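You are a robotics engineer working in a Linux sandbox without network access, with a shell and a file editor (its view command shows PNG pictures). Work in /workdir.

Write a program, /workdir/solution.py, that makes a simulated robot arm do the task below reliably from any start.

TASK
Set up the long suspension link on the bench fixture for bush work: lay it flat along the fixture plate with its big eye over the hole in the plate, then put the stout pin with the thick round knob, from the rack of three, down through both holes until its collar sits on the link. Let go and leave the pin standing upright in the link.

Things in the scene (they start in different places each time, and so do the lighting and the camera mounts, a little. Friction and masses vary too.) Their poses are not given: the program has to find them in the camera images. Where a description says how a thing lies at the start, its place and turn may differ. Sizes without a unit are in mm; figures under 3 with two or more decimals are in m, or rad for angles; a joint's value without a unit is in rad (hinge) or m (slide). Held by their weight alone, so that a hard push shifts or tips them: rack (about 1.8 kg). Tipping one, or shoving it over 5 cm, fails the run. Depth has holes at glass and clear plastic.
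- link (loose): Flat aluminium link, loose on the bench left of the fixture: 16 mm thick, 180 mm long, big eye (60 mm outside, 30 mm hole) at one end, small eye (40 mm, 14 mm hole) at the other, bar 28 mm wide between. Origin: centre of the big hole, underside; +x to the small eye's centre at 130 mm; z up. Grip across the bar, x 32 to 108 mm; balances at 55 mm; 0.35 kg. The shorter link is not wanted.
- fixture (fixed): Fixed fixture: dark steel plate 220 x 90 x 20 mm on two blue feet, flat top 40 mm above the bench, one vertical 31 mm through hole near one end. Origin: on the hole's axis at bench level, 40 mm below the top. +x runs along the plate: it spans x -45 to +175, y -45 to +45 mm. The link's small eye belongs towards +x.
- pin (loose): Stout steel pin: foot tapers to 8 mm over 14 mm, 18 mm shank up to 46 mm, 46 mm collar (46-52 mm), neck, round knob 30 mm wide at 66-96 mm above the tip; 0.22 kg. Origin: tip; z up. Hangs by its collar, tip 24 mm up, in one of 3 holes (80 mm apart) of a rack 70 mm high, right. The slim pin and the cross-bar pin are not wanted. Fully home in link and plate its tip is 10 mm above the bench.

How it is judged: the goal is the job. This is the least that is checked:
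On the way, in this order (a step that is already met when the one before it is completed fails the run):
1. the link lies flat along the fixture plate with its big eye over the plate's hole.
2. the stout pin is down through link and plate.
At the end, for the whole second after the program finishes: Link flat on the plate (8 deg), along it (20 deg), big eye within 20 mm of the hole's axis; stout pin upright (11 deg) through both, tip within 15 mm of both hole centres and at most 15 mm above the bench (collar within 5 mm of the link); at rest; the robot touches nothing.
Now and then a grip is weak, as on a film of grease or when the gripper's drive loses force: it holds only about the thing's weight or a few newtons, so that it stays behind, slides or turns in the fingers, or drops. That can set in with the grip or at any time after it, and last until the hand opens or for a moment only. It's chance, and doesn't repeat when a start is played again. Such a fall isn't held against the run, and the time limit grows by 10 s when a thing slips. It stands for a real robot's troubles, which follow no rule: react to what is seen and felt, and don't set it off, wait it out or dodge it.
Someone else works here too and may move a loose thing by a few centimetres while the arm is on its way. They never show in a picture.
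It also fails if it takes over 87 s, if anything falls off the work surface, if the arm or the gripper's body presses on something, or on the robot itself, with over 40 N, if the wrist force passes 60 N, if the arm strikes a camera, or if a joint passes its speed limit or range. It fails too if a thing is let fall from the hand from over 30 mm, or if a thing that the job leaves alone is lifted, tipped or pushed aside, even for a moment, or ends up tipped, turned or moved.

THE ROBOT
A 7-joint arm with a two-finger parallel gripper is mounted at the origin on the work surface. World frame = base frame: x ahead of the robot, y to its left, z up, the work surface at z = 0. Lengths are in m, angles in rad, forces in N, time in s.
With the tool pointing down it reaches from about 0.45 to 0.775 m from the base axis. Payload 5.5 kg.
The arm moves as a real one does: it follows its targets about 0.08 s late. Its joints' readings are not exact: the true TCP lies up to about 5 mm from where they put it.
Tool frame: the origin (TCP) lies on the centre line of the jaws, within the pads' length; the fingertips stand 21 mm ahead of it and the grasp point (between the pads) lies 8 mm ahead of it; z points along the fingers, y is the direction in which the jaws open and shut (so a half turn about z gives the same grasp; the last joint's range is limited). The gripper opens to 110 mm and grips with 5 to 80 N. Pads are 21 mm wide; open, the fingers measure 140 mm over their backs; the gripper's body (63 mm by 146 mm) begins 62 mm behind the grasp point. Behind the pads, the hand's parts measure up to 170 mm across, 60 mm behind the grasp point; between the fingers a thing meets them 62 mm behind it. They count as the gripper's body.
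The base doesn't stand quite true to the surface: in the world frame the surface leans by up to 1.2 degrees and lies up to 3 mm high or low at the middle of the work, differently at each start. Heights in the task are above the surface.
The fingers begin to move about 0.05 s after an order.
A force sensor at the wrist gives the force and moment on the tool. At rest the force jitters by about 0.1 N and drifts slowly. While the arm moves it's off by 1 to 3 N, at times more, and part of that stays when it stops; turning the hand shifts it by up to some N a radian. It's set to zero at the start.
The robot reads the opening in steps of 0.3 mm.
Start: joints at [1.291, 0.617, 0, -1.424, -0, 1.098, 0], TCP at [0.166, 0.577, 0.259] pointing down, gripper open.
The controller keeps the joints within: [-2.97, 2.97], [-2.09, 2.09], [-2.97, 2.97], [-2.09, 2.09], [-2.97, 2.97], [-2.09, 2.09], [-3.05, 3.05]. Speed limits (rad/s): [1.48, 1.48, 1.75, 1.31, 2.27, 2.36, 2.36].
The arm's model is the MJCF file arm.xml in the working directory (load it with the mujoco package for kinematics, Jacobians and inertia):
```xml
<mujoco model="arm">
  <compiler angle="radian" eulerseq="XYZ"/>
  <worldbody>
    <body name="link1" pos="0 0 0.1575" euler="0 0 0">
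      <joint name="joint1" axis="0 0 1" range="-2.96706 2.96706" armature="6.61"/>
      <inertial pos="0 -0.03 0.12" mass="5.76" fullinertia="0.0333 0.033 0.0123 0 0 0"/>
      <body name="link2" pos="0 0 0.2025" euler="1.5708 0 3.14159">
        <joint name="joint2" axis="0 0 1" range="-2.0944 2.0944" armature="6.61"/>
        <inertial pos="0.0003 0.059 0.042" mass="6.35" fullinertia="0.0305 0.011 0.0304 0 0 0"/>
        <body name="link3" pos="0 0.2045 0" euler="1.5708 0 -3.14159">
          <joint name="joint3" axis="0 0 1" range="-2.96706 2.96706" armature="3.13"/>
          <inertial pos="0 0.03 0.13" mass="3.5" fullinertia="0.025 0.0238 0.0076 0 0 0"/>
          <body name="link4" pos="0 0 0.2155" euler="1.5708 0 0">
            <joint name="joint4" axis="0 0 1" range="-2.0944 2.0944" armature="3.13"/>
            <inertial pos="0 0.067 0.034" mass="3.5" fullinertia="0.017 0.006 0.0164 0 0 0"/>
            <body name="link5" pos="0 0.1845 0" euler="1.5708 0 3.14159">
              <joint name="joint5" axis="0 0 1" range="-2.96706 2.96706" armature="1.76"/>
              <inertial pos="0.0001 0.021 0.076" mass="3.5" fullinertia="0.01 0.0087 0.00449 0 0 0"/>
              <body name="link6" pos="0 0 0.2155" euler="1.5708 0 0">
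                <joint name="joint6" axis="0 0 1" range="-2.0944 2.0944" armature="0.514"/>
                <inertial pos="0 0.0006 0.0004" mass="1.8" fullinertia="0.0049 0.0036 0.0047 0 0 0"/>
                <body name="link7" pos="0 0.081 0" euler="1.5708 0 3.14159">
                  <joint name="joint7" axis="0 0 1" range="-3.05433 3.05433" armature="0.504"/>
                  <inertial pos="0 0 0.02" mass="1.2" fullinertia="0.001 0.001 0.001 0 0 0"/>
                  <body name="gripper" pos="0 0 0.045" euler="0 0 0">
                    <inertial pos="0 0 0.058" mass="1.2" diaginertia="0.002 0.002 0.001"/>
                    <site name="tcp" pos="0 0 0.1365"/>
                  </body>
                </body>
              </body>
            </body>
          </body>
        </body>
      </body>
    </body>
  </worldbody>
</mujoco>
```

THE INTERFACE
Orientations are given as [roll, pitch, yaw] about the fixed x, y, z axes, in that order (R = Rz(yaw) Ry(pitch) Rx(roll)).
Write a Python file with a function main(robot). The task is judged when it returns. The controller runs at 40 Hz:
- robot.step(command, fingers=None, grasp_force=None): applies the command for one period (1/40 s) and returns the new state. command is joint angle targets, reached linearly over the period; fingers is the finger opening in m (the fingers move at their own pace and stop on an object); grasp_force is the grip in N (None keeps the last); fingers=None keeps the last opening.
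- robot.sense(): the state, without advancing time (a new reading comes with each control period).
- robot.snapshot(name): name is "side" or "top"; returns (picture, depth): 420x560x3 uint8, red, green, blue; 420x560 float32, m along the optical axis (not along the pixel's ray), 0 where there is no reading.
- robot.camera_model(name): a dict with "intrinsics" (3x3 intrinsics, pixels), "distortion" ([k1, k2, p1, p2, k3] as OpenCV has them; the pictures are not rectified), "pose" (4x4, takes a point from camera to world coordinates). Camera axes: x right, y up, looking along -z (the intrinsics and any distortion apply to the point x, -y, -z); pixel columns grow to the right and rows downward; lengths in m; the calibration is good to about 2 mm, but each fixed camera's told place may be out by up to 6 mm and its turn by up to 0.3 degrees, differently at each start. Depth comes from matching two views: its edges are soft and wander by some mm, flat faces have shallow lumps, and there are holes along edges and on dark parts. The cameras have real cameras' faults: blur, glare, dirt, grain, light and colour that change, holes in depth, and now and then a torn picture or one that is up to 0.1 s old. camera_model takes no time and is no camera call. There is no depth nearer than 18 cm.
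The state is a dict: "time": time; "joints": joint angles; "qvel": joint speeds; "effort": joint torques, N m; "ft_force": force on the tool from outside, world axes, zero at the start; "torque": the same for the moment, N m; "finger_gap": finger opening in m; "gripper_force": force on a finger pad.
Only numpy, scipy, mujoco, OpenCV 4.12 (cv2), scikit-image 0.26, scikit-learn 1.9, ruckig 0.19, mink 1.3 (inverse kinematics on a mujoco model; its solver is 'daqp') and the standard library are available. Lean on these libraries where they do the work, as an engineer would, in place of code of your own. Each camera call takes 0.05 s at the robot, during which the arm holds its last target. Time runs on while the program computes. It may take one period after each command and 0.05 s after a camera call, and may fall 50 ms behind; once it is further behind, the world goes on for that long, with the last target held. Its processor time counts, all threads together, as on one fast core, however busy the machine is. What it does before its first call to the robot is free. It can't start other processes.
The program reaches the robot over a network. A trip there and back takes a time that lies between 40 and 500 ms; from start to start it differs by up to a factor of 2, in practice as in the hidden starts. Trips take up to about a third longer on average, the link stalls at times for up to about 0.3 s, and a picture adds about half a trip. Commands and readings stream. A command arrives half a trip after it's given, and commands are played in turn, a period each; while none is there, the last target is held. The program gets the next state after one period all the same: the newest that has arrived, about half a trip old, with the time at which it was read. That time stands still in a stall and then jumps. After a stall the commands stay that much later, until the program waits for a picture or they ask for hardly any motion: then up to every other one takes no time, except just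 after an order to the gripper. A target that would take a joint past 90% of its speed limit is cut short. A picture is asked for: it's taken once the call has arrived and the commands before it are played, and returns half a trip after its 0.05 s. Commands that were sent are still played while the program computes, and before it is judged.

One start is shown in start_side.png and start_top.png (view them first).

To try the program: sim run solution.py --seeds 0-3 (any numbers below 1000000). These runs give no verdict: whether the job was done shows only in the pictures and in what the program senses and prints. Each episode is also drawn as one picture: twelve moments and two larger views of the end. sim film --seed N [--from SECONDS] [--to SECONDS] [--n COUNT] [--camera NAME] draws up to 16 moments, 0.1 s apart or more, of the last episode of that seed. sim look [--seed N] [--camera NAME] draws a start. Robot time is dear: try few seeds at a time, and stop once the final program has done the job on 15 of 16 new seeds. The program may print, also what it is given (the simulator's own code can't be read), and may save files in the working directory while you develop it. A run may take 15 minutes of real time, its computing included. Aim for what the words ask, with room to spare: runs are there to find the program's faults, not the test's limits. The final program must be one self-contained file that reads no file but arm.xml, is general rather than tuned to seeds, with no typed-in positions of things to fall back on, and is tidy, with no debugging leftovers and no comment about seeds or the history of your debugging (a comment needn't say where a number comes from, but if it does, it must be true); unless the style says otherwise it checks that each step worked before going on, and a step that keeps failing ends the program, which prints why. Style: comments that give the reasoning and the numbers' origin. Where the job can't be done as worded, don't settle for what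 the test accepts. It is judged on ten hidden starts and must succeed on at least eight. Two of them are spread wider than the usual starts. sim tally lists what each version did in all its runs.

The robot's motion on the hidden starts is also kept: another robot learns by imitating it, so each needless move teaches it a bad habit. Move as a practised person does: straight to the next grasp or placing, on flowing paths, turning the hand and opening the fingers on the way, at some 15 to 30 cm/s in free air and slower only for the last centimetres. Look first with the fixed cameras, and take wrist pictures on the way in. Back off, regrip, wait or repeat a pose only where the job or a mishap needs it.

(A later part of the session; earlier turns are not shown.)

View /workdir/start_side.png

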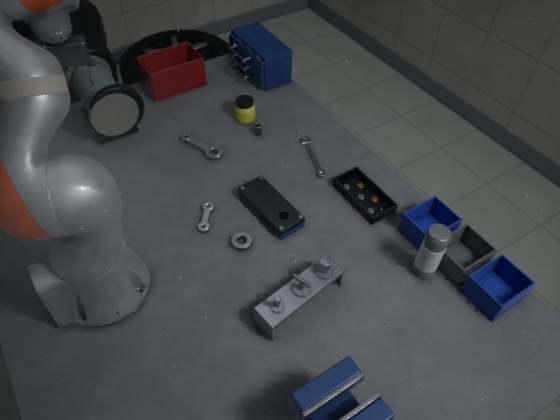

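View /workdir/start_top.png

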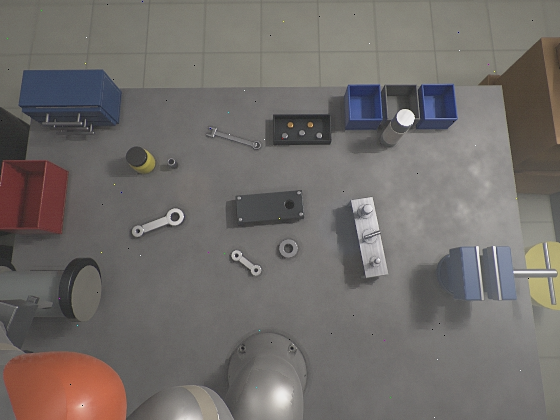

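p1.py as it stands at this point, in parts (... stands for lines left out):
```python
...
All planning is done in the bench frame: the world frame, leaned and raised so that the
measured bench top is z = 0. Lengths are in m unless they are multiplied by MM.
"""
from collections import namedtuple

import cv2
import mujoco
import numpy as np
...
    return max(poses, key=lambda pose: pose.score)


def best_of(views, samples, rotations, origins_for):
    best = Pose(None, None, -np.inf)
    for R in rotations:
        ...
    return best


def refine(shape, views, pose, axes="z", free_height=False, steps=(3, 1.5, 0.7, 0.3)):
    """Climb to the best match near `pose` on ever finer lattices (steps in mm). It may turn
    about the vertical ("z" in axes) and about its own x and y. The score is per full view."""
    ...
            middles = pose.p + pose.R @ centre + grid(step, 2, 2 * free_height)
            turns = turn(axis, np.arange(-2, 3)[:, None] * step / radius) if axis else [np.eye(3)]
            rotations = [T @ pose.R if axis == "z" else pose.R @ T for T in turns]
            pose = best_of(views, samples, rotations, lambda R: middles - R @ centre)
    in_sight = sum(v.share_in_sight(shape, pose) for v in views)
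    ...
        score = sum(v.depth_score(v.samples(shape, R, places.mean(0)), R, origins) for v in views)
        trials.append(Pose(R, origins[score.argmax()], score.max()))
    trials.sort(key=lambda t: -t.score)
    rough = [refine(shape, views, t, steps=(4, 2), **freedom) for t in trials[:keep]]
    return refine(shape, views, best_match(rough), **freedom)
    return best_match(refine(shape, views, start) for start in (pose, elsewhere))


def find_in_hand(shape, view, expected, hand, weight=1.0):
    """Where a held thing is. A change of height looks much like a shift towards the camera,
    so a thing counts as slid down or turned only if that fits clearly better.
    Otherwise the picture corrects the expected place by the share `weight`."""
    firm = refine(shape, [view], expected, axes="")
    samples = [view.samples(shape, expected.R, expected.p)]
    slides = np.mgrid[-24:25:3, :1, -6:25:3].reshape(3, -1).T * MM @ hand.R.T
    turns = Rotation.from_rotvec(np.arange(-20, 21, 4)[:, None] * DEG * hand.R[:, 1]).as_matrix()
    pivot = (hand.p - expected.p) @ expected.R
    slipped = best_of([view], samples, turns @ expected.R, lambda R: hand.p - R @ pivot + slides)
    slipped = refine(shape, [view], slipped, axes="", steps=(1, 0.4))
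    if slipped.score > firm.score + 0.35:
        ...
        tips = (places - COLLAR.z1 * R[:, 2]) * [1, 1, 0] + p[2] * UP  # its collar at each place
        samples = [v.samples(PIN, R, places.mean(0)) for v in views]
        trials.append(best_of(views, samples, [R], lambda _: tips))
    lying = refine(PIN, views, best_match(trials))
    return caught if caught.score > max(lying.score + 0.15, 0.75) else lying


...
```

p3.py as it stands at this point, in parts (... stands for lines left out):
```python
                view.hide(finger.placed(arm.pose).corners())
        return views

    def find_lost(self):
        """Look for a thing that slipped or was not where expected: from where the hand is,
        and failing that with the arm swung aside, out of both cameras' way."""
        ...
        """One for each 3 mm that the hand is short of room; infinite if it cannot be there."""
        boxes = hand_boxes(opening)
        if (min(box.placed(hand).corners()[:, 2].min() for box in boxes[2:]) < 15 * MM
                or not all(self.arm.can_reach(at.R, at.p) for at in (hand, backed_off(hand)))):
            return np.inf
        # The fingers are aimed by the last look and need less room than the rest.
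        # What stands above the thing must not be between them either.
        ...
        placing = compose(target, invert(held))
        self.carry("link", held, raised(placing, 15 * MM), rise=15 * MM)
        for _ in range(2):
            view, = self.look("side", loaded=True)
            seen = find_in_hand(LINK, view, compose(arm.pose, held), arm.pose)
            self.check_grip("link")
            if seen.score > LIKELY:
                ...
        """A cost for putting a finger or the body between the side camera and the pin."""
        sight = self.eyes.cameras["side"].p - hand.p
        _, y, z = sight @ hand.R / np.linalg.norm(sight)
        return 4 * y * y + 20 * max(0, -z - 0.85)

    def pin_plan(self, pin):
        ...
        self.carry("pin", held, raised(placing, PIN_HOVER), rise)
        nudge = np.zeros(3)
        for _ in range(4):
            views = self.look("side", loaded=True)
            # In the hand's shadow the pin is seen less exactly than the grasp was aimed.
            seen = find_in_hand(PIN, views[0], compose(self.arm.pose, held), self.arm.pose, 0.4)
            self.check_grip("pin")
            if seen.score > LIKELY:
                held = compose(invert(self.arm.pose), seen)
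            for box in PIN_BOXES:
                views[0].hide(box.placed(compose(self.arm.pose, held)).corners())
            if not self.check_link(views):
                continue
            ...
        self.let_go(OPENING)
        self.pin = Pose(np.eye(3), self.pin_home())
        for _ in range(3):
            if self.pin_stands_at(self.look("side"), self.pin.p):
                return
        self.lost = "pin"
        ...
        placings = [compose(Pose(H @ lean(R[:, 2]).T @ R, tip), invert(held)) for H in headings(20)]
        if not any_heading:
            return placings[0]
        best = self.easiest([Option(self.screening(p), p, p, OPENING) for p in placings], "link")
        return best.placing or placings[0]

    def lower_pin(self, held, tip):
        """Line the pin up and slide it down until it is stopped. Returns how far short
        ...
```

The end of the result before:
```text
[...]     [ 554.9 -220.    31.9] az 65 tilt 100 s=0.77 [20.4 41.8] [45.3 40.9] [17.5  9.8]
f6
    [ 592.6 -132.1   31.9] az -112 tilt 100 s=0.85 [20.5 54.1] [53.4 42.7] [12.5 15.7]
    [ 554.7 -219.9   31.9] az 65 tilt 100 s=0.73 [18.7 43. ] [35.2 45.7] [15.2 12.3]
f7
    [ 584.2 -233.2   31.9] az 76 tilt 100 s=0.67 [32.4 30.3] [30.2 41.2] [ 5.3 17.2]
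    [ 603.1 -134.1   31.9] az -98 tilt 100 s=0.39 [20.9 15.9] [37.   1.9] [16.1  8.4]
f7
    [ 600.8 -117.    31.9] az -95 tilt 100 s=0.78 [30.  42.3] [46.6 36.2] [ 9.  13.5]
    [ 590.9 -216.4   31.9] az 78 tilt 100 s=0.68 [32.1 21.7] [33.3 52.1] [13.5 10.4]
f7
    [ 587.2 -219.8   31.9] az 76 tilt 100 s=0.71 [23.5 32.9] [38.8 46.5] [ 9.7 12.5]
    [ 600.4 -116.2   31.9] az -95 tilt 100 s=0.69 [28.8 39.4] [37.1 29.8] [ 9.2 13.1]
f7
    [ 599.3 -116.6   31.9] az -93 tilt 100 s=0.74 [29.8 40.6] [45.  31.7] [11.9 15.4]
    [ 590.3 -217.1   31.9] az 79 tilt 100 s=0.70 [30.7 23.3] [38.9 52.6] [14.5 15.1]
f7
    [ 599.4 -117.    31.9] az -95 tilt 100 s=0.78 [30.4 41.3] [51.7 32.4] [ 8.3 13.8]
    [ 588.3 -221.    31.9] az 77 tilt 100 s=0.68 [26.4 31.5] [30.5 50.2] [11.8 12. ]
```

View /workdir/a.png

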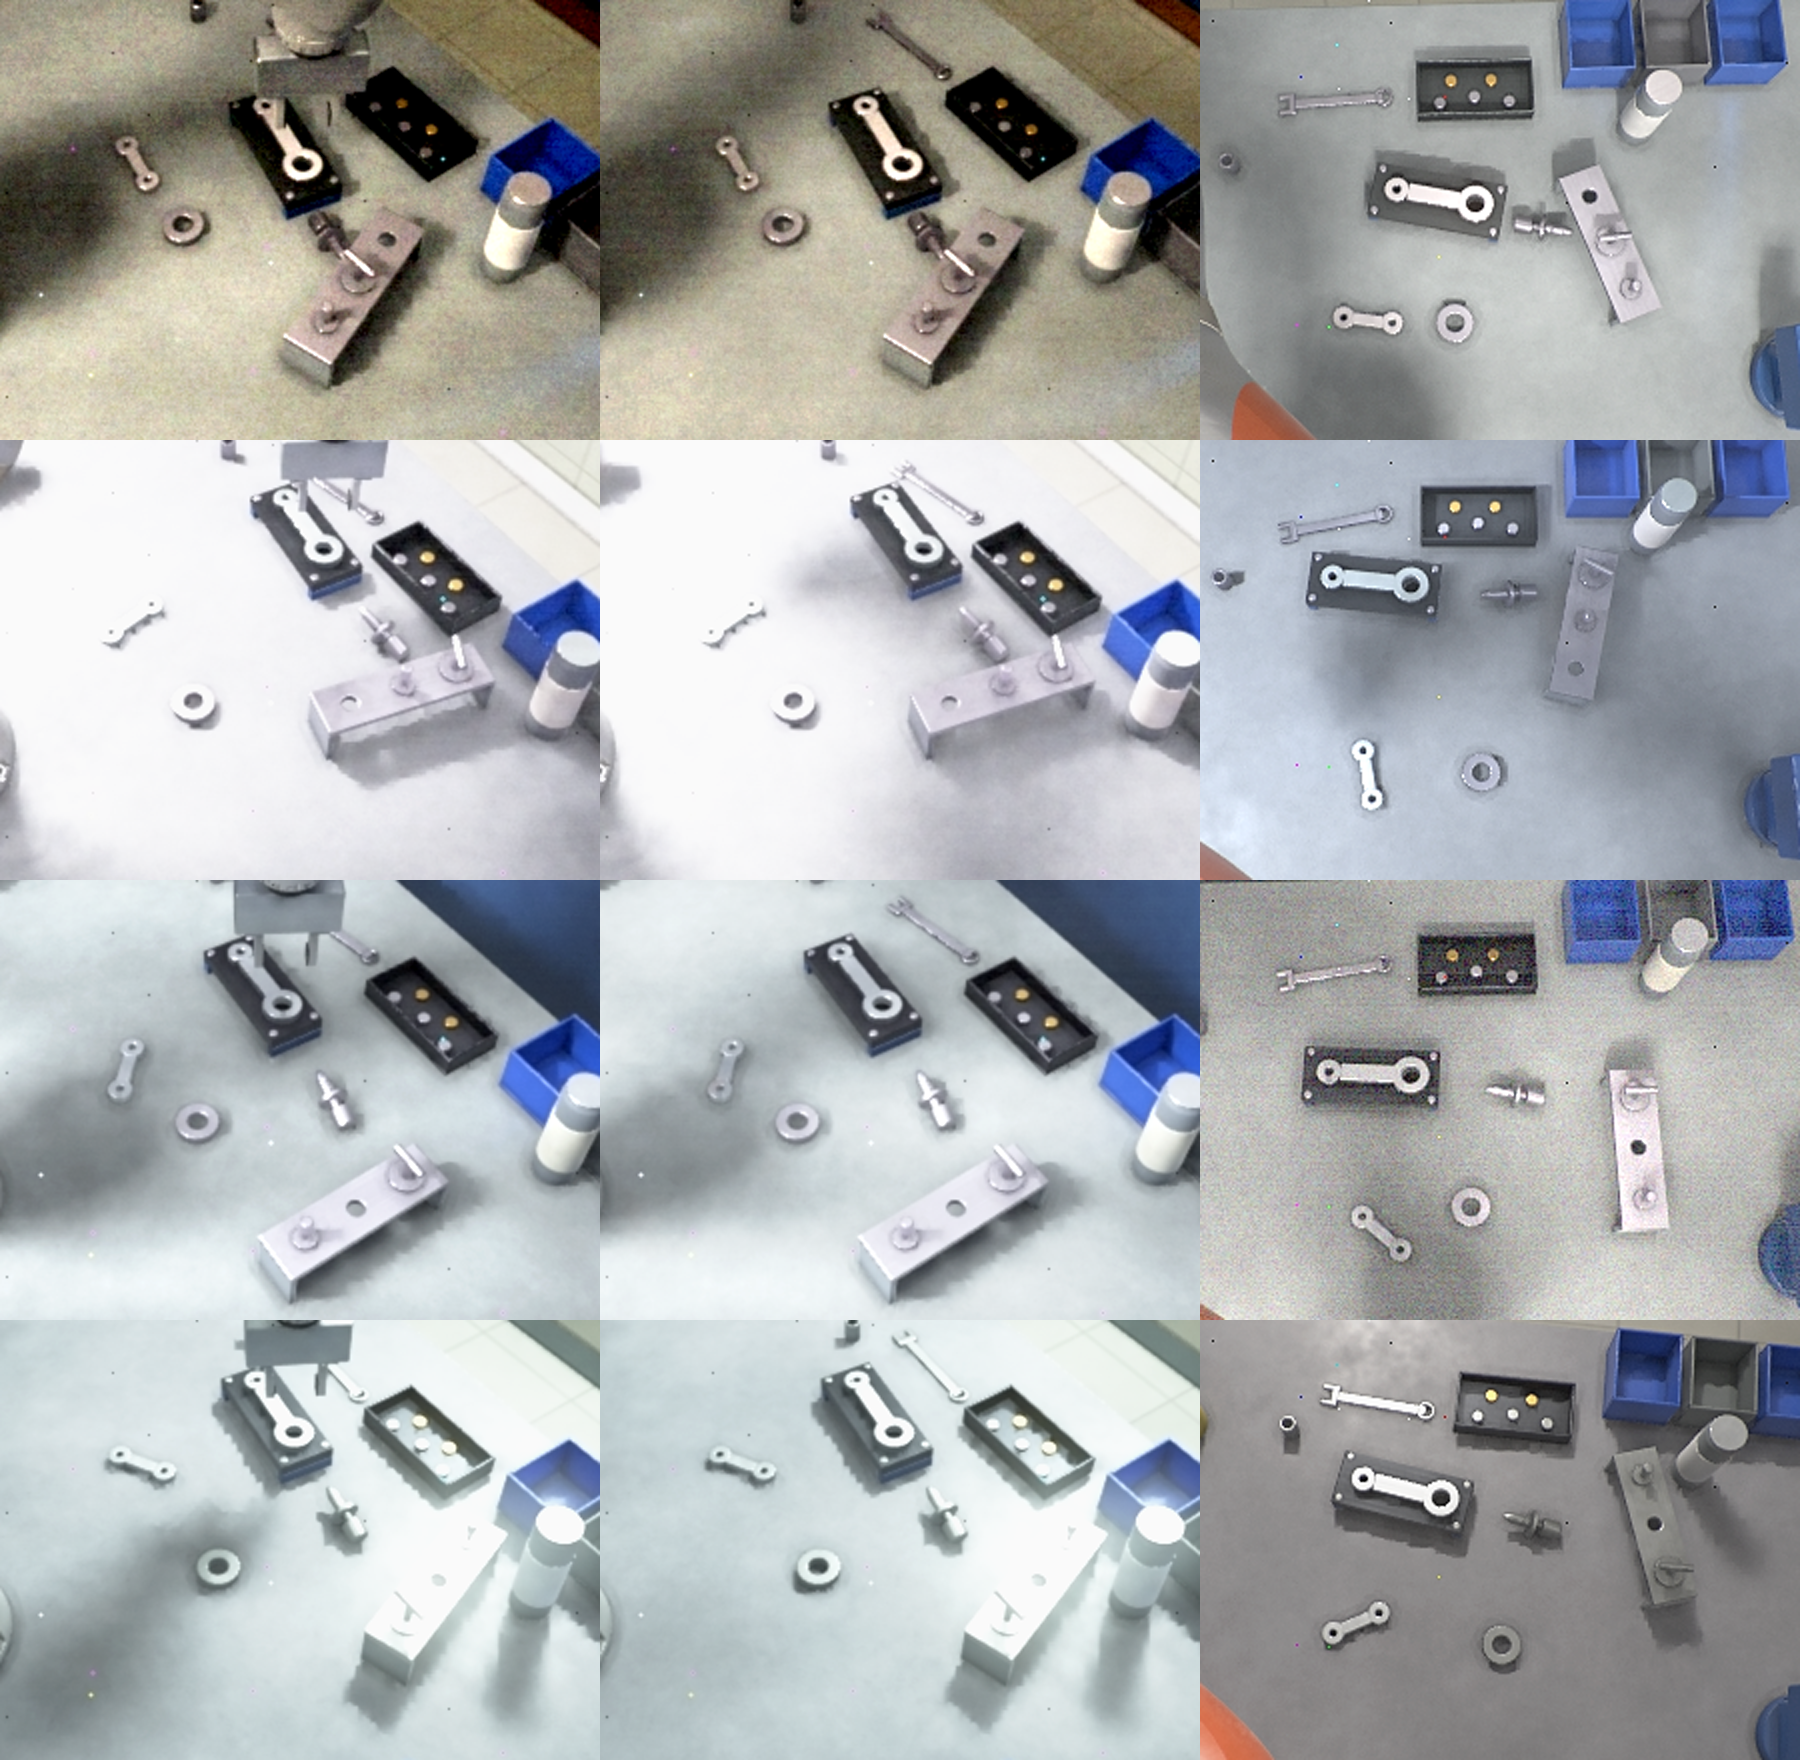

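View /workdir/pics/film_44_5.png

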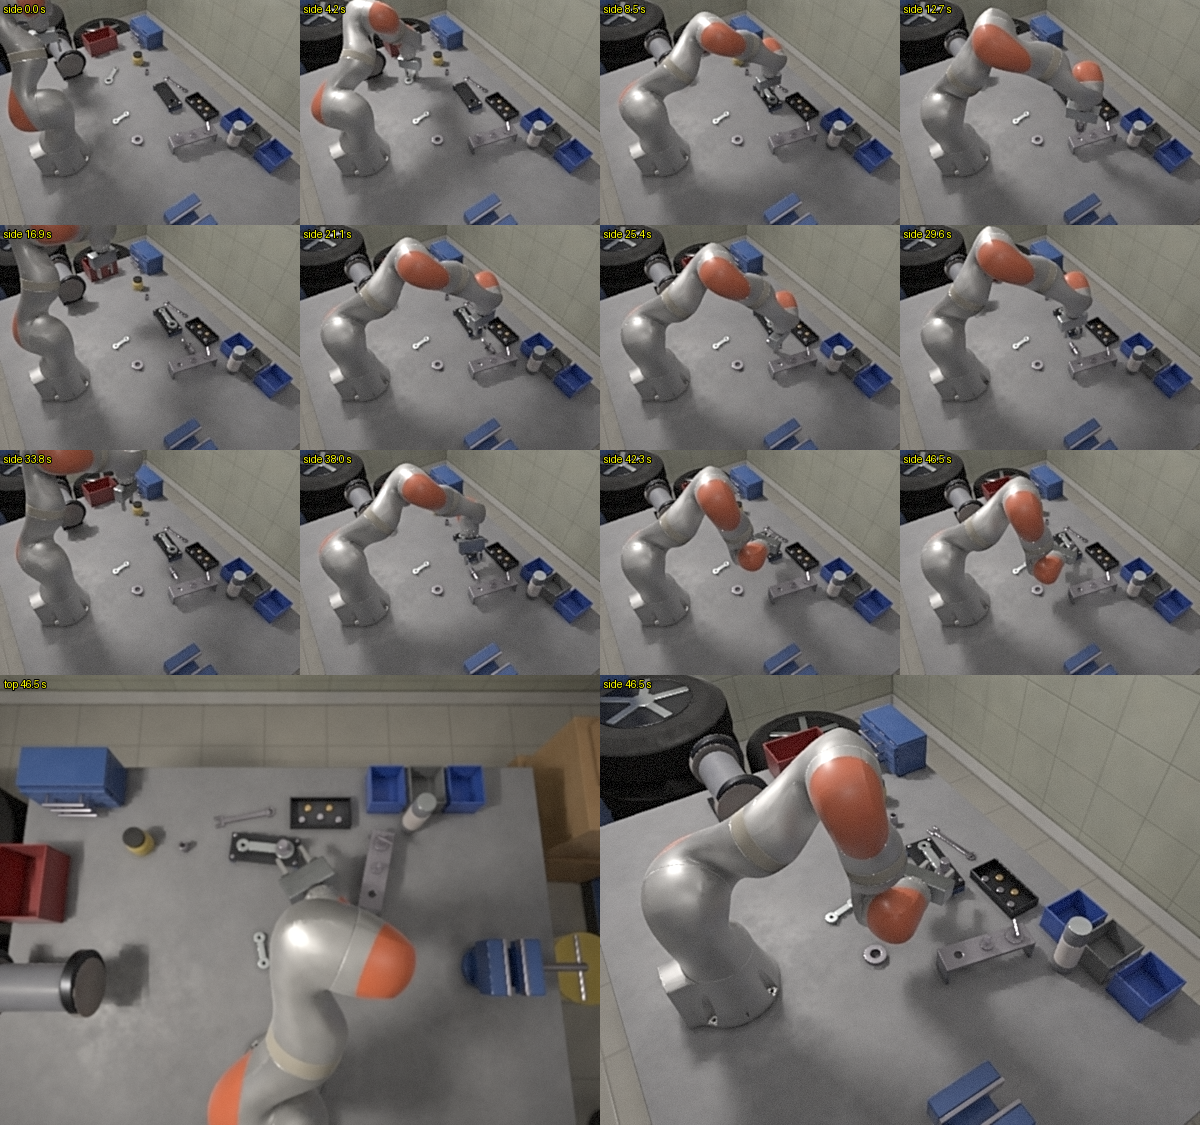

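```bash
cd /workdir; python - <<'E'
s=open('p1.py').read()
s=s.replace('''    lying = refine(PIN, views, best_match(trials))
''','''
    def merit(pin):  # in the depth both ends look alike, so the picture's edges count extra
        return pin.score + sum(v.edge_score(v.samples(PIN, pin.R, pin.p), pin.R, pin.p[None])[0]
                               for v in views)

    trials.sort(key=lambda t: -t.score)
    lying = max((refine(PIN, views, t, steps=(2, 1, 0.5)) for t in trials[:7]), key=merit)
''')
s=s.replace("def find_in_hand(shape, view,","def find_in_hand(shape, views,").replace("refine(shape, [view],","refine(shape, views,").replace("best_of([view],","best_of(views,").replace("[view.samples(shape, expected.R, expected.p)]","[v.samples(shape, expected.R, expected.p) for v in views]")
open('p1.py','w').write(s)
s=open('p3.py').read()
s=s.replace("                or not all(self.arm.can_reach(at.R, at.p) for at in (hand, backed_off(hand)))):","                or not all(self.arm.can_reach(at.R, at.p)\n                           for at in (hand, backed_off(hand), raised(hand, 0.1)))):")
s=s.replace('''            view, = self.look("side", loaded=True)
            seen = find_in_hand(LINK, view,''','''            views = self.look_at_hand(loaded=True)
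            seen = find_in_hand(LINK, views,''')
s=s.replace('self.look("side", loaded=True)','self.look_at_hand(loaded=True)').replace('self.look("side")','self.look_at_hand()')
s=s.replace("find_in_hand(PIN, views[0],","find_in_hand(PIN, views,")
s=s.replace('''            for box in PIN_BOXES:
                views[0].hide(''','''            for view, box in product(views, PIN_BOXES):
                view.hide(''')
s=s.replace('''    def find_lost(self):''','''    def look_at_hand(self, loaded=False):
        """The top camera sees past the arm only when the hand leans."""
        leaning = self.arm.R[2, 2] > -np.cos(25 * DEG)
        return self.look(*["top"] * int(leaning), "side", loaded=loaded)

    def find_lost(self):''')
s=s.replace('''self.look(*["top"] * int(leaning), "side", loaded=loaded)''','''self.look(loaded=loaded) if leaning else self.look("side", loaded=loaded)''')
s=s.replace("20 * max(0, -z - 0.85)","10 * max(0, -z - 0.6)")
s=s.replace('''        best = self.easiest([Option(self.screening(p), p, p, OPENING) for p in placings], "link")
        return best.placing or placings[0]
''','''        options = [Option(self.screening(p), p, p, OPENING) for p in placings]
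        while (best := self.easiest(options, "link").placing) is not None:
            try:  # a leaning wrist may meet a joint's stop on the way there
                self.arm.plan(best.R, best.p + 0.1 * UP, corners=[(self.arm.p + 0.1 * UP, 0.1)])
                return best
            except Failure:
                options = [option for option in options if option.placing is not best]
        raise Failure("the arm cannot stand the pin up over the hole")
''')
open('p3.py','w').write(s)
s=open('p1.py').read()
s=s.replace("import namedtuple\n","import namedtuple\nfrom itertools import product\n")
open('p1.py','w').write(s)
E
cat p1.py p2.py p3.py > solution.py; awk 'length>100{print FILENAME":"FNR}' p?.py; sed -n '55,2000p' p3.py | head -330
```

```bash
cd /workdir; sed -n '385,2000p' p3.py
```

```text
p1.py:137
p1.py:147
p3.py:274
p3.py:397
p3.py:431
p3.py:533
p3.py:569
p3.py:590
    return np.all([box.placed(pose).distance(points) > margin for box in boxes], axis=0)


def clearance(points, boxes, pose):
    """The least distance from the boxes to the points, counted up to 50 mm."""
    least = 50 * MM
    for box in boxes:
        box = box.placed(pose)
        extent = abs(box.pose.R) @ box.half + least
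        near = points[points[:, 2] > box.pose.p[2] - extent[2]]
        near = near[(abs(near - box.pose.p) < extent).all(1)]
        if len(near):
            least = min(least, box.distance(near).min())
    return least


# ------------------------------------------------------------------------ the job

OPENING = 60 * MM  # 15 mm to spare on each side of bar or knob
NARROW_OPENING = 44 * MM  # for tight places
OPENINGS = OPENING, NARROW_OPENING
STAND_OFF = 50 * MM  # the look before a grasp is taken this far short of it
# Fingertips 6 mm above the link's underside: 10 mm of bar is gripped, and the bench is safe.
LINK_GRIP_HEIGHT = TIPS_AHEAD + 6 * MM
PIN_GRIP_HEIGHT = 82 * MM  # the pads cover the middle of the knob
SHANK_GRIP_HEIGHT = 26 * MM  # for a fallen pin whose knob cannot be reached
PIN_HOVER = 66 * MM  # above home for the last look, which puts the tip 20 mm over the hole
# The 18 mm shank passes holes of 30 and 31 mm that are up to 12 mm apart; half of that is used.
EYE_TOLERANCE = 6 * MM
ROOM = 22 * MM  # clearance wanted in passing: camera error, arm error and as much again
NO_ROOM = 6  # the tightness of fingers that overlap something by more than its soft depth edge
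UPRIGHT = 6 * DEG  # a pin that leans less is straightened by the jaws
MAX_MISHAPS = 6

# A way to move a thing: the hand's pose at either end, and the opening it comes in with.
Option = namedtuple("Option", "cost grasp placing opening")


def backed_off(hand, distance=STAND_OFF):
    return Pose(hand.R, hand.p - distance * hand.R[:, 2])


def raised(pose, height):
    return Pose(pose.R, pose.p + height * UP)


def tilt_of(pose):
    return np.arccos(np.clip(pose.R[2, 2], -1, 1))


def arches(start, climb, end, drop):
    """Corners for ways from start to end, shortest first: up (straight up if `climb` is asked
    for, else on a slope), level for a share of the way, on to above the end, and down."""
    ways = []
    across = at_height(end - start, 0)
    for up in np.array([0, 15, 30, 55, 90, 150]) * MM:
        top = start + (climb + up) * UP
        for down in np.array([0, 20, 45, 80, 130, 200]) * MM:
            last = end + (drop + down) * UP
            for share in (0, 0.5, 0.75) if top[2] > last[2] + 30 * MM else (0,):
                knots = [top if climb else top + 0.15 * across]
                knots += [top + share * across] * (share > 0) + [last]
                length = np.linalg.norm(np.diff([start, *knots, end], axis=0), axis=1).sum()
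                ways.append((length, [(start, 0)] + [(knot, 0.1) for knot in knots]))
    return [corners for _, corners in sorted(ways, key=lambda way: way[0])]


def slanted_grasps(pin, slant, from_tip=PIN_GRIP_HEIGHT):
    """The two hand poses on a fallen pin that lean by `slant` towards the knob's end."""
    p = pin.p + from_tip * pin.R[:, 2]
    # The fingertips' lower corner has to stay 5 mm off the bench.
    lowest = TIPS_AHEAD * np.cos(slant) + 10.5 * MM * np.sin(slant) + 5 * MM
    R = turn("z", heading(pin.R[:, 2])) @ turn("y", slant)
    return [Pose(R @ H @ DOWN, at_height(p, max(p[2], lowest))) for H in headings(180)]


class Job:
    def __init__(self, robot):
        self.arm, self.eyes = Arm(robot), Eyes(robot)
        self.plate = self.rack = self.link = self.pin = None  # last known poses
        self.seat = None  # the pin's own place, in the rack's frame
        self.fixed = None  # points on everything but the link and the pin
        self.height_errors = np.zeros(1)  # of the hand, per look; the joints' reading counts as one
        self.gripped_at = self.last_held_at = None  # places of the grasp point
        self.grip_width = None
        self.lost = None  # "link" or "pin" when its pose is no longer known

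    def run(self):
        self.survey()
        for _ in range(MAX_MISHAPS):
            try:
                if self.lost:
                    self.find_lost()
                if np.linalg.norm(self.pin.p - self.pin_home()) < MM:  # it slid home by itself
                    if not self.link_along(15 * DEG):
                        raise Failure("the pin is in, but the link has been knocked askew")
                    return
                if not self.link_in_place():
                    self.lay_link(self.pick_link())
                self.set_pin(self.pick_pin())
                return
            except Mishap as mishap:
                reason = str(mishap)
                print(f"At {self.arm.state['time']:.1f} s: {reason}.")
        raise Failure(f"{MAX_MISHAPS} tries went wrong, the last because {reason}")

    # Looking

    def survey(self):
        """Find everything from the start pose, where the arm hides none of it."""
        views = top, side = self.eyes.look()
        self.arm.set_bench(self.eyes.level(views))
        for _ in range(3):  # a picture may be torn
            from_top = find_plate([top], within_reach(np.vstack([v.cloud(2) for v in views])))
            from_side = refine(PLATE, [side], from_top, steps=(6, 3, 1.5, 0.7, 0.3))
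            if min(from_top.score, from_side.score) > LIKELY:
                # The plate is the landmark on which the two cameras are made to agree.
                half = (from_top.p - from_side.p) / 2
                top.camera.p, side.camera.p = top.camera.p - half, side.camera.p + half
                self.plate = refine(PLATE, views, Pose(from_top.R, from_top.p - half))
                points = standing_points(views)
                self.rack = find_rack(views, within_reach(points))
                self.pin = find_racked_pin(views, self.rack)
                left = points[points[:, 1] > self.plate.p[1]]
                self.link = find_flat_link(views, within_reach(left))
                if min(self.rack.score, self.pin.score) > LIKELY and self.link.score > SURE:
                    break
            views = top, side = self.eyes.look()
        else:
            raise Failure("fixture, link, rack and pin were not all found in the pictures")
        self.seat = compose(invert(self.rack), self.pin)
        points = thin_out(points, 10 * MM)
        # The fingers' soft depth edges leave stray points all round them.
        points = points[(points[:, 2] < self.arm.p[2] - TIPS_AHEAD)
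                        | (flat_distance(points, self.arm.p) > 0.15)]
        self.fixed = points[apart_from(points, LINK_BOXES, self.link)
                            & apart_from(points, PIN_BOXES, self.pin, 8 * MM)]

    def look(self, *names, loaded=False):
        """Pictures with the hand at rest and blanked out, the side one last. The side picture
        also shows where the hand is as that camera sees it, which corrects the arm's frame."""
        arm = self.arm
        arm.wait(0.05)  # the arm follows its targets late
        for _ in range(2):
            views = self.eyes.look(*names)
            side = views[-1:]
            side[0].hide(arm.p + FLANGE @ arm.R.T)
            seen = refine(HOUSING, side, Pose(arm.R @ DOWN, arm.p), axes="", free_height=True,
                          steps=(4, 2, 1, 0.5))
            if seen.score > LIKELY:
                # Height is the noisiest part, so the median of all looks is used; under
                # load it is left alone, so that a thing goes down as far as it came up.
                self.height_errors = np.append(self.height_errors, (seen.p - arm.p)[2])
                rise = 0.0 if loaded else np.median(self.height_errors)
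                self.height_errors -= rise
                ray = seen.p - side[0].camera.p
                p = seen.p + ray * (arm.p[2] + rise - seen.p[2]) / ray[2]
                arm.seen_at(refine(HOUSING, side, Pose(seen.R, p), axes="", steps=(1, 0.5)).p)
                break
        for view in views:
            for finger in hand_boxes(arm.gap)[:2]:
                view.hide(finger.placed(arm.pose).corners())
        return views

    def look_at_hand(self, loaded=False):
        """The top camera sees past the arm only when the hand leans."""
        leaning = self.arm.R[2, 2] > -np.cos(25 * DEG)
        return self.look(loaded=loaded) if leaning else self.look("side", loaded=loaded)

    def find_lost(self):
        """Look for a thing that slipped or was not where expected: from where the hand is,
        and failing that with the arm swung aside, out of both cameras' way."""
        arm, name = self.arm, self.lost
        arm.open(OPENING)
        where = arm.p
        for swing in (None, 40 * DEG, -40 * DEG):
            if swing is not None:
                p = turn("z", heading(where) + swing) @ [0.55, 0, 0.3]
                spin = wrist_angles(arm.R, arm.p) * [0, 0, 1]
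                self.travel(Pose(tool_rotations(spin[None], p[None])[0], p), rise=30 * MM, drop=0)
            before = np.inf
            for _ in range(12):
                found = self.seek(name, thorough=swing is not None)
                if found is None:
                    break
                # A pin on its side may still be rolling, so two looks have to agree.
                knob = found.p + found.R @ KNOB_CENTRE
                if (name == "link" or tilt_of(found) < UPRIGHT
                        or np.linalg.norm(knob - before) < 5 * MM):
                    setattr(self, name, found)
                    self.lost = None
                    return
                before = knob
        raise Failure(f"the {name} cannot be found at rest")

    def seek(self, name, thorough):
        """One look for the lost thing; its pose, or None."""
        views = self.look()
        points = standing_points(views)
        points = points[(flat_distance(points, self.plate.p) < 0.7) & (points[:, 2] < 0.14)]
        points = points[apart_from(points, hand_boxes(self.arm.gap), self.arm.pose)
                        & apart_from(points, [RACK_BOX], self.rack, 10 * MM)]
        if name == "link":
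            link = find_fallen_link(views, newcomers(points, self.fixed), thorough)
            return link if link.score > SURE else None
        self.check_link(views)
        # A pin that slid out over a hole stands in that hole.
        for tip in (self.pin_home(), compose(self.rack, self.seat).p):
            if self.pin_stands_at(views, tip):
                return Pose(np.eye(3), tip)
        if not thorough:
            return None  # half hidden by the hand, a pin on its side is too easily mistaken
        new = newcomers(points[apart_from(points, LINK_BOXES, self.link, 8 * MM)], self.fixed)
        pin = find_fallen_pin(views, new)
        on_pin = ~apart_from(new, PIN_BOXES, pin, 5 * MM)
        return pin if pin.score > FAINT and on_pin.sum() > 60 else None

    def pin_stands_at(self, views, tip):
        """Whether the head is seen at its seated height, rather than propped up on a rim."""
        fits = [refine(PIN_HEAD, views, Pose(np.eye(3), tip + height * MM * UP), axes="", steps=(2, 1))
                for height in (0, 20, 30, 46)]
        return best_match(fits) is fits[0] and knob_is_there(views, fits[0])

    def check_link(self, views):
        """Update the laid link's pose, provided that enough of it is in sight."""
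        if sum(view.share_in_sight(LINK, self.link) for view in views) > 0.55:
            link = relocate(LINK, views, self.link)
            if link.score > LIKELY:
                self.link = link
            else:
                return False
        return True

    def link_in_place(self):
        link, plate = self.link, self.plate
        return (flat_distance(link.p, plate.p) < EYE_TOLERANCE
                and abs(link.p[2] - PLATE_TOP) < 6 * MM and tilt_of(link) < 5 * DEG
                and self.link_along(8 * DEG))

    def link_along(self, tolerance):
        return self.link.R[:, 0] @ self.plate.R[:, 0] > np.cos(tolerance)

    def pin_home(self):
        """Midway between the two holes' centres, where the pin has most play."""
        return at_height((self.link.p + self.plate.p) / 2, TIP_HOME)

    # Moving

    def obstacles(self, *things):
        """Points on everything fixed and on the named loose things."""
        shapes = {"link": (LINK, self.link), "pin": (PIN, self.pin)}
        return np.vstack([self.fixed] + [pose.p + shape.edges[::3] @ pose.R.T
                                         for shape, pose in map(shapes.get, things)])

    def travel(self, goal, rise=0.0, drop=20 * MM, load=(), avoid=("link", "pin"), **move):
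        """One flowing move over the shortest arch that clears everything. It begins with
        `rise` straight up and comes down on the goal from at least `drop` above it."""
        arm = self.arm
        points = self.obstacles(*avoid)
        points = points[flat_distance(points, (arm.p + goal.p) / 2)
                        < flat_distance(arm.p, goal.p) / 2 + 0.35]
        boxes = hand_boxes(move.get("fingers") or arm.gap) + list(load)

        def room(R, p):
            return clearance(points, boxes, Pose(R, p))

        while 0 < rise < 0.1 and room(arm.R, arm.p + rise * UP) < 4 * MM:
            rise += 10 * MM  # out of a tight place, straight up until free
        start = arm.p + rise * UP
        # Close to either end there need be no more room than there is at that end.
        room_at = [max(0, room(*end) - 3 * MM) for end in ((arm.R, start), (goal.R, goal.p))]
        best = np.inf, None
        for corners in arches(start, 25 * MM if rise else 0, goal.p, drop):
            path, angles, s = arm.route(goal.R, goal.p, corners, (rise, 0))
            check = np.flatnonzero(s > rise)[::3]
            lack = 0.0
            for R, p in zip(tool_rotations(angles[check], path[check]), path[check]):
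                away = flat_distance(p, start), flat_distance(p, goal.p)
                if min(away) > 2 * MM:
                    need = min(ROOM, *(r + 0.2 * d for r, d in zip(room_at, away)))
                    lack += max(0, need - room(R, p))
                if lack > 0.8 * best[0]:  # a longer way has to be clearly better
                    break
            else:
                best = lack, corners
            if best[0] < 8 * MM:
                break
        return arm.move(goal.R, goal.p, corners=best[1], straight=(rise, 0), **move)

    def tightness(self, hand, opening, points):
        """One for each 3 mm that the hand is short of room; infinite if it cannot be there."""
        boxes = hand_boxes(opening)
        if (min(box.placed(hand).corners()[:, 2].min() for box in boxes[2:]) < 15 * MM
                or not all(self.arm.can_reach(at.R, at.p)
                           for at in (hand, backed_off(hand), raised(hand, 0.1)))):
            return np.inf
        # The fingers are aimed by the last look and need less room than the rest.
        # What stands above the thing must not be between them either.
        y = opening / 2 / MM
        fingers = boxes[:2] + [Box.between((-10.5, -y, -62), (10.5, y, -25))]
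        room = min(clearance(points, fingers, hand) + 12 * MM, clearance(points, boxes[2:], hand))
        return max(0, ROOM - room) / (3 * MM)

    def easiest(self, options, avoid):
        """The Option that is cheapest once radians of wrist turn and tightness are added."""
        points, known = self.obstacles(avoid), {}

        def once(function, hand, *args):
            key = function, hand.R.round(3).tobytes(), hand.p.round(4).tobytes(), args[:1]
            if key not in known:
                known[key] = function(hand, *args)
            return known[key]

        def angles(hand):
            return wrist_angles(hand.R, hand.p)

        def with_turning(option):
            way = [once(angles, hand) for hand in (self.arm.pose, option.grasp, option.placing)]
            turning = np.linalg.norm(np.diff(way, axis=0), axis=1).sum()
            return option._replace(cost=option.cost + turning + (option.opening < OPENING))

        best = Option(np.inf, None, None, None)
        for option in sorted(map(with_turning, options), key=lambda option: option.cost):
            cost = option.cost
            for hand in (option.grasp, option.placing):
                if cost < best.cost:
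                    cost += once(self.tightness, hand, option.opening, points)
            if cost < best.cost:
                best = option._replace(cost=cost)
        return best
```

```text

    def grip(self, name, grasp, opening, width):
        """From the stand-off to the grasp; returns the thing's pose in the hand."""
        arm = self.arm
        above = backed_off(grasp)
        turning = np.linalg.norm(wrist_angles(above.R, above.p) - wrist_angles(arm.R, arm.p))
        arm.step(fingers=opening)
        if np.linalg.norm(above.p - arm.p) > 60 * MM or turning > 35 * DEG:
            self.travel(above, drop=0, fingers=opening)
        # Any sideways correction is over before the fingertips come level with the thing.
        level = 30 * MM if name == "pin" else 18 * MM
        lined_up = backed_off(grasp, level).p
        corners = [(above.p if flat_distance(above.p, arm.p) > 15 * MM else (above.p + lined_up) / 2,
                    STAND_OFF), (lined_up, 0)]
        slow = [(3 * MM, CREEP)] if name == "link" or tilt_of(self.pin) > 60 * DEG else []
        arm.feel(grasp.R, grasp.p, corners=corners, straight=(0, level), slow=slow)
        problem = f"the fingers met something above the {name}"
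        if np.linalg.norm(arm.p - grasp.p) < 6 * MM:
            arm.close(FIRM_GRIP)
            if abs(arm.gap - width) < 2.5 * MM:
                self.gripped_at = self.last_held_at = arm.p
                self.grip_width = width
                return compose(invert(arm.pose), getattr(self, name))
            problem = f"the fingers shut to {arm.gap / MM:.0f} mm on the {name}"
            arm.open(opening)
        arm.move(arm.R, backed_off(arm.pose).p)
        self.lost = name
        raise Mishap(problem)

    def carry(self, name, held, goal, rise):
        """Take the held thing to the goal; the fingers shutting shows that it has gone."""
        boxes, other = (LINK_BOXES, "pin") if name == "link" else (PIN_BOXES, "link")
        self.travel(goal, rise, load=[box.placed(held) for box in boxes], avoid=[other],
                    until=self.hand_empty)
        self.check_grip(name)

    def hand_empty(self):
        empty = self.arm.gap < self.grip_width - 6 * MM
        if not empty:
            self.last_held_at = self.arm.forward(self.arm.state["joints"])[1]
        return empty

    def check_grip(self, name):
        self.arm.state = self.arm.robot.sense()
        if self.hand_empty():
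            # A thing that stayed behind is simply fetched again; any other has to be sought.
            self.lost = name if flat_distance(self.last_held_at, self.gripped_at) > 20 * MM else None
            raise Mishap(f"the {name} slipped out of the fingers")

    # The link

    def link_grasp(self):
        """Across the bar, at the balance point unless something is in the way there."""
        target = raised(self.plate, PLATE_TOP)
        options = []
        for x in (LINK_BALANCE, 45 * MM, 70 * MM, 90 * MM):
            for half_turn in (0, np.pi):
                grip = Pose(turn("z", half_turn) @ DOWN, np.array([x, 0, LINK_GRIP_HEIGHT]))
                options += [Option(abs(x - LINK_BALANCE) / (8 * MM), compose(self.link, grip),
                                   compose(target, grip), opening)
                            for opening in OPENINGS]
        best = self.easiest(options, "pin")
        if best.cost == np.inf:
            raise Failure("the link lies out of reach")
        return best.grasp, best.opening

    def pick_link(self):
        grasp, opening = self.link_grasp()
        self.travel(backed_off(grasp), fingers=opening)
        for _ in range(2):
            link = relocate(LINK, self.look(), self.link)
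            if link.score > LIKELY:
                self.link = link
                return self.grip("link", *self.link_grasp(), LINK_BAR)
        self.lost = "link"
        raise Mishap("the link is no longer where it was seen")

    def lay_link(self, held):
        arm = self.arm
        target = raised(self.plate, PLATE_TOP)
        placing = compose(target, invert(held))
        self.carry("link", held, raised(placing, 15 * MM), rise=15 * MM)
        for _ in range(2):
            views = self.look_at_hand(loaded=True)
            seen = find_in_hand(LINK, views, compose(arm.pose, held), arm.pose)
            self.check_grip("link")
            if seen.score > LIKELY:
                break
        else:
            seen = compose(arm.pose, held)  # lay it as it was gripped; it is checked afterwards
        # A link that has turned in the fingers is levelled by the plate, about the grasp point.
        pivot = (arm.p - seen.p) @ seen.R
        p = target.p + target.R @ pivot
        doubt = 3 * MM + abs(p[2] - placing.p[2])
        arm.step(grasp_force=LIGHT_GRIP)
        contact = arm.feel(placing.R, p - 2 * doubt * UP, slow=[(3 * doubt, CREEP)],
                           corners=[(at_height(p, min(arm.p[2], p[2] + 8 * MM)), 5 * MM)])
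        self.check_grip("link")
        arm.open(OPENING)
        self.link = target
        if contact is None:
            arm.move(arm.R, backed_off(arm.pose).p)
            self.lost = "link"
            raise Mishap("the link was not felt to meet the plate")

    # The pin

    def screening(self, hand):
        """A cost for putting a finger or the body between the side camera and the pin."""
        sight = self.eyes.cameras["side"].p - hand.p
        _, y, z = sight @ hand.R / np.linalg.norm(sight)
        return 4 * y * y + 10 * max(0, -z - 0.6)

    def pin_plan(self, pin):
        """The easiest way to take the pin by its knob and stand it in the holes. An upright pin
        is taken from above, with the jaws any way round. For a fallen one the hand leans part of
        the way towards the pin's axis, and leans the rest of the way when it stands the pin up."""
        tilt = tilt_of(pin)
        if tilt < UPRIGHT:
            grasps = [Pose(R @ DOWN, pin.p + PIN_GRIP_HEIGHT * pin.R[:, 2]) for R in headings(20)]
        else:
            slants = {min(tilt, limit * DEG) for limit in (30, 40, 50)}
            grasps = [grasp for slant in slants for grasp in slanted_grasps(pin, slant)]
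        homes = [Pose(R @ lean(pin.R[:, 2]).T @ pin.R, self.pin_home()) for R in headings(20)]
        options = []
        for grasp in grasps:
            grip, cost = compose(invert(pin), grasp), self.screening(grasp)
            for home in homes:
                placing = compose(home, grip)
                options.append(Option(cost + self.screening(placing), grasp, placing, OPENING))
        if tilt >= UPRIGHT:
            options += [option._replace(opening=NARROW_OPENING) for option in options]
        return self.easiest(options, "link")

    def relaying_plan(self):
        """For a fallen pin that a leaning hand cannot get at: take it from above, and lay it
        down on free bench, pointing across the arm's plane, where the wrist can lean freely."""
        pin, points = self.pin, self.obstacles("link")
        knob = at_height(pin.p + PIN_GRIP_HEIGHT * pin.R[:, 2], 0)
        grasps = (slanted_grasps(pin, 0.0) + slanted_grasps(pin, 0.0, SHANK_GRIP_HEIGHT)
                  + slanted_grasps(pin, -30 * DEG, SHANK_GRIP_HEIGHT))
        grasps = [g for g in grasps if self.tightness(g, NARROW_OPENING, points) < NO_ROOM]
        spots = [p for p in knob + grid(40 * MM, 7) if 0.47 < np.hypot(p[0], p[1]) < 0.7]
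        for spot in sorted(spots, key=lambda p: flat_distance(p, knob)):
            for side in (-90 * DEG, 90 * DEG):
                laid = lying_pin(spot, heading(spot) + side)
                if (grasps and clearance(points, PIN_BOXES, laid) > 40 * MM
                        and self.tightness(slanted_grasps(laid, 40 * DEG)[0], OPENING, points) < 1):
                    best = self.easiest([Option(0, g, compose(laid, compose(invert(pin), g)), opening)
                                         for g in grasps for opening in OPENINGS], "link")
                    if best.cost < np.inf:
                        return best
        raise Failure("the pin lies where the hand cannot get at it")

    def pick_pin(self):
        arm = self.arm
        plan = self.pin_plan(self.pin)
        fallen = tilt_of(self.pin) >= UPRIGHT
        if plan.cost == np.inf and not fallen:
            raise Failure("the pin stands out of reach")
        relay = fallen and (plan.cost == np.inf
                            or self.tightness(plan.grasp, plan.opening, self.obstacles("link")) > 4)
        if relay:
            plan = self.relaying_plan()
        astride = not apart_from(arm.p[None], LINK_BOXES, self.link)[0]
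        self.travel(backed_off(plan.grasp), rise=15 * MM * astride, fingers=plan.opening)

        views = self.look()
        self.check_link(views)
        if not self.link_in_place():
            raise Mishap("the link is not over the hole")
        pin = self.refind_pin(views)
        grasp = Pose(plan.grasp.R, plan.grasp.p + pin.p - self.pin.p)
        self.pin = pin
        part = KNOB if np.linalg.norm(grasp.p - pin.p) > COLLAR.z1 else SHANK
        held = self.grip("pin", grasp, plan.opening, 2 * part.r)
        if relay:
            self.relay_pin(held, plan)
        return held

    def relay_pin(self, held, plan):
        arm = self.arm
        # A knob that has rolled under the rack is first drawn out, tip foremost.
        knob, out = self.pin.p + KNOB.z1 * self.pin.R[:, 2], np.zeros(3)
        while not apart_from((knob + out)[None], [RACK_BOX], self.rack, KNOB.r)[0] and knob[2] < RACK_TOP:
            out -= 5 * MM * at_height(self.pin.R[:, 2], 0)
        if out.any():
            arm.move(arm.R, arm.p + out + 4 * MM * UP)
        self.carry("pin", held, raised(plan.placing, 12 * MM), rise=20 * MM)
        arm.step(grasp_force=LIGHT_GRIP)
        arm.feel(plan.placing.R, plan.placing.p, slow=[(12 * MM, CREEP)])
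        self.let_go(plan.opening)
        self.lost = "pin"
        raise Mishap("the pin had to be laid down afresh to get at it")

    def refind_pin(self, views):
        """The pin's pose from the stand-off. In the rack it is found by way of the rack,
        which is larger and is seen better in poor light."""
        if np.linalg.norm(self.pin.p - compose(self.rack, self.seat).p) < 15 * MM:
            rack = relocate(RACK, views[-1:], self.rack)
            if rack.score > LIKELY and flat_distance(rack.p, self.rack.p) > 10 * MM:
                on_rack = ~apart_from(self.fixed, [RACK_BOX, RACKED_PINS_BOX], self.rack)
                shift = compose(rack, invert(self.rack))
                self.fixed[on_rack] = self.fixed[on_rack] @ shift.R.T + shift.p
                self.rack = rack
            expected = Pose(self.pin.R, compose(rack if rack.score > LIKELY else self.rack, self.seat).p)
            pin = refine(PIN_HEAD, views[-1:], expected, axes="", steps=(1.5, 0.7, 0.3))
            pin = pin._replace(p=(pin.p + expected.p) / 2)
        else:
            shape = PIN_HEAD if tilt_of(self.pin) < UPRIGHT else PIN
            pin = refine(shape, views, self.pin, axes="", steps=(1.5, 0.7))
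            if sum(view.share_in_sight(shape, self.pin) for view in views) < 0.6:
                return self.pin  # behind the hand now, but it was at rest a moment ago
        if pin.score < FAINT or tilt_of(pin) < UPRIGHT and not knob_is_there(views, pin):
            self.lost = "pin"
            raise Mishap("the pin is no longer where it was seen")
        return pin

    def set_pin(self, held):
        """Carry the pin to the link, put it through both holes, let go and check the result."""
        placing = self.upright(held, self.pin_home(), any_heading=True)
        # A standing pin comes straight up until its 46 mm of shank are out of the hole.
        rise = 48 * MM if tilt_of(self.pin) < 30 * DEG else 30 * MM
        self.carry("pin", held, raised(placing, PIN_HOVER), rise)
        nudge = np.zeros(3)
        for _ in range(4):
            views = self.look_at_hand(loaded=True)
            # In the hand's shadow the pin is seen less exactly than the grasp was aimed.
            seen = find_in_hand(PIN, views, compose(self.arm.pose, held), self.arm.pose, 0.4)
            self.check_grip("pin")
            if seen.score > LIKELY:
                held = compose(invert(self.arm.pose), seen)
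            for view, box in product(views, PIN_BOXES):
                view.hide(box.placed(compose(self.arm.pose, held)).corners())
            if not self.check_link(views):
                continue
            if flat_distance(self.link.p, self.plate.p) > 9 * MM or not self.link_along(14 * DEG):
                self.rack_pin(held)
                raise Mishap("the link shifted while the pin was fetched")
            short, contact = self.lower_pin(held, self.pin_home() + nudge)
            if short < 12 * MM:  # the full shank is in both holes, so the pin can only go home
                break
            # If the taper met a rim, that pushes it towards the hole's centre.
            sideways = at_height(contact.force, 0)
            if np.linalg.norm(sideways) > 0.5 * contact.force[2]:
                nudge += 3 * MM * sideways / np.linalg.norm(sideways)
            # The stopped pin has slid up in the light grip.
            held = Pose(held.R, held.p + contact.overrun * held.R[:, 2])
            self.arm.move(self.arm.R, self.arm.p + (PIN_HOVER - short) * UP)
        else:
            self.rack_pin(held)
            self.lost = "link"
            raise Mishap("the pin would not go through the link")
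        self.let_go(OPENING)
        self.pin = Pose(np.eye(3), self.pin_home())
        for _ in range(3):
            if self.pin_stands_at(self.look_at_hand(), self.pin.p):
                return
        self.lost = "pin"
        raise Mishap("the pin is not seen standing in the link")

    def upright(self, held, tip, any_heading=False):
        """The hand pose that holds the pin upright with its tip at `tip`."""
        R = self.arm.R @ held.R
        placings = [compose(Pose(H @ lean(R[:, 2]).T @ R, tip), invert(held)) for H in headings(20)]
        if not any_heading:
            return placings[0]
        options = [Option(self.screening(p), p, p, OPENING) for p in placings]
        while (best := self.easiest(options, "link").placing) is not None:
            try:  # a leaning wrist may meet a joint's stop on the way there
                self.arm.plan(best.R, best.p + 0.1 * UP, corners=[(self.arm.p + 0.1 * UP, 0.1)])
                return best
            except Failure:
                options = [option for option in options if option.placing is not best]
        raise Failure("the arm cannot stand the pin up over the hole")

    def lower_pin(self, held, tip):
        """Line the pin up and slide it down until it is stopped. Returns how far short
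        of `tip` that was, and the force that stopped it."""
        arm, placing = self.arm, self.upright(held, tip)
        beyond = 7 * MM  # allows for the error in the heights
        arm.step(grasp_force=LIGHT_GRIP)
        lined_up = min(arm.p[2] - placing.p[2], 58 * MM)
        contact = arm.feel(placing.R, placing.p - beyond * UP, straight=(0, beyond + 48 * MM),
                           corners=[(placing.p + lined_up * UP, 8 * MM)],
                           slow=[(beyond + 50 * MM, 0.05), (beyond + 5 * MM, CREEP)])
        self.check_grip("pin")
        return arm.p[2] - placing.p[2], contact

    def rack_pin(self, held):
        """Hang the pin back in its own hole, to free the hand for the link."""
        self.pin = compose(self.rack, self.seat)
        self.arm.step(grasp_force=FIRM_GRIP)
        placing = self.upright(held, self.pin.p, any_heading=True)
        self.carry("pin", held, raised(placing, PIN_HOVER), rise=0.0)
        self.look_at_hand(loaded=True)
        if self.lower_pin(held, self.pin.p)[0] > 25 * MM:
            raise Failure("the pin would not go back into the rack")
        self.let_go(OPENING)

    def let_go(self, opening):
        self.arm.open(opening)
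        self.arm.move(self.arm.R, backed_off(self.arm.pose).p)


def main(robot):
    try:
        Job(robot).run()
        print("Done: the link lies on the fixture and the pin stands in it.")
    except Failure as failure:
        print(f"Stopped: {failure}.")
```

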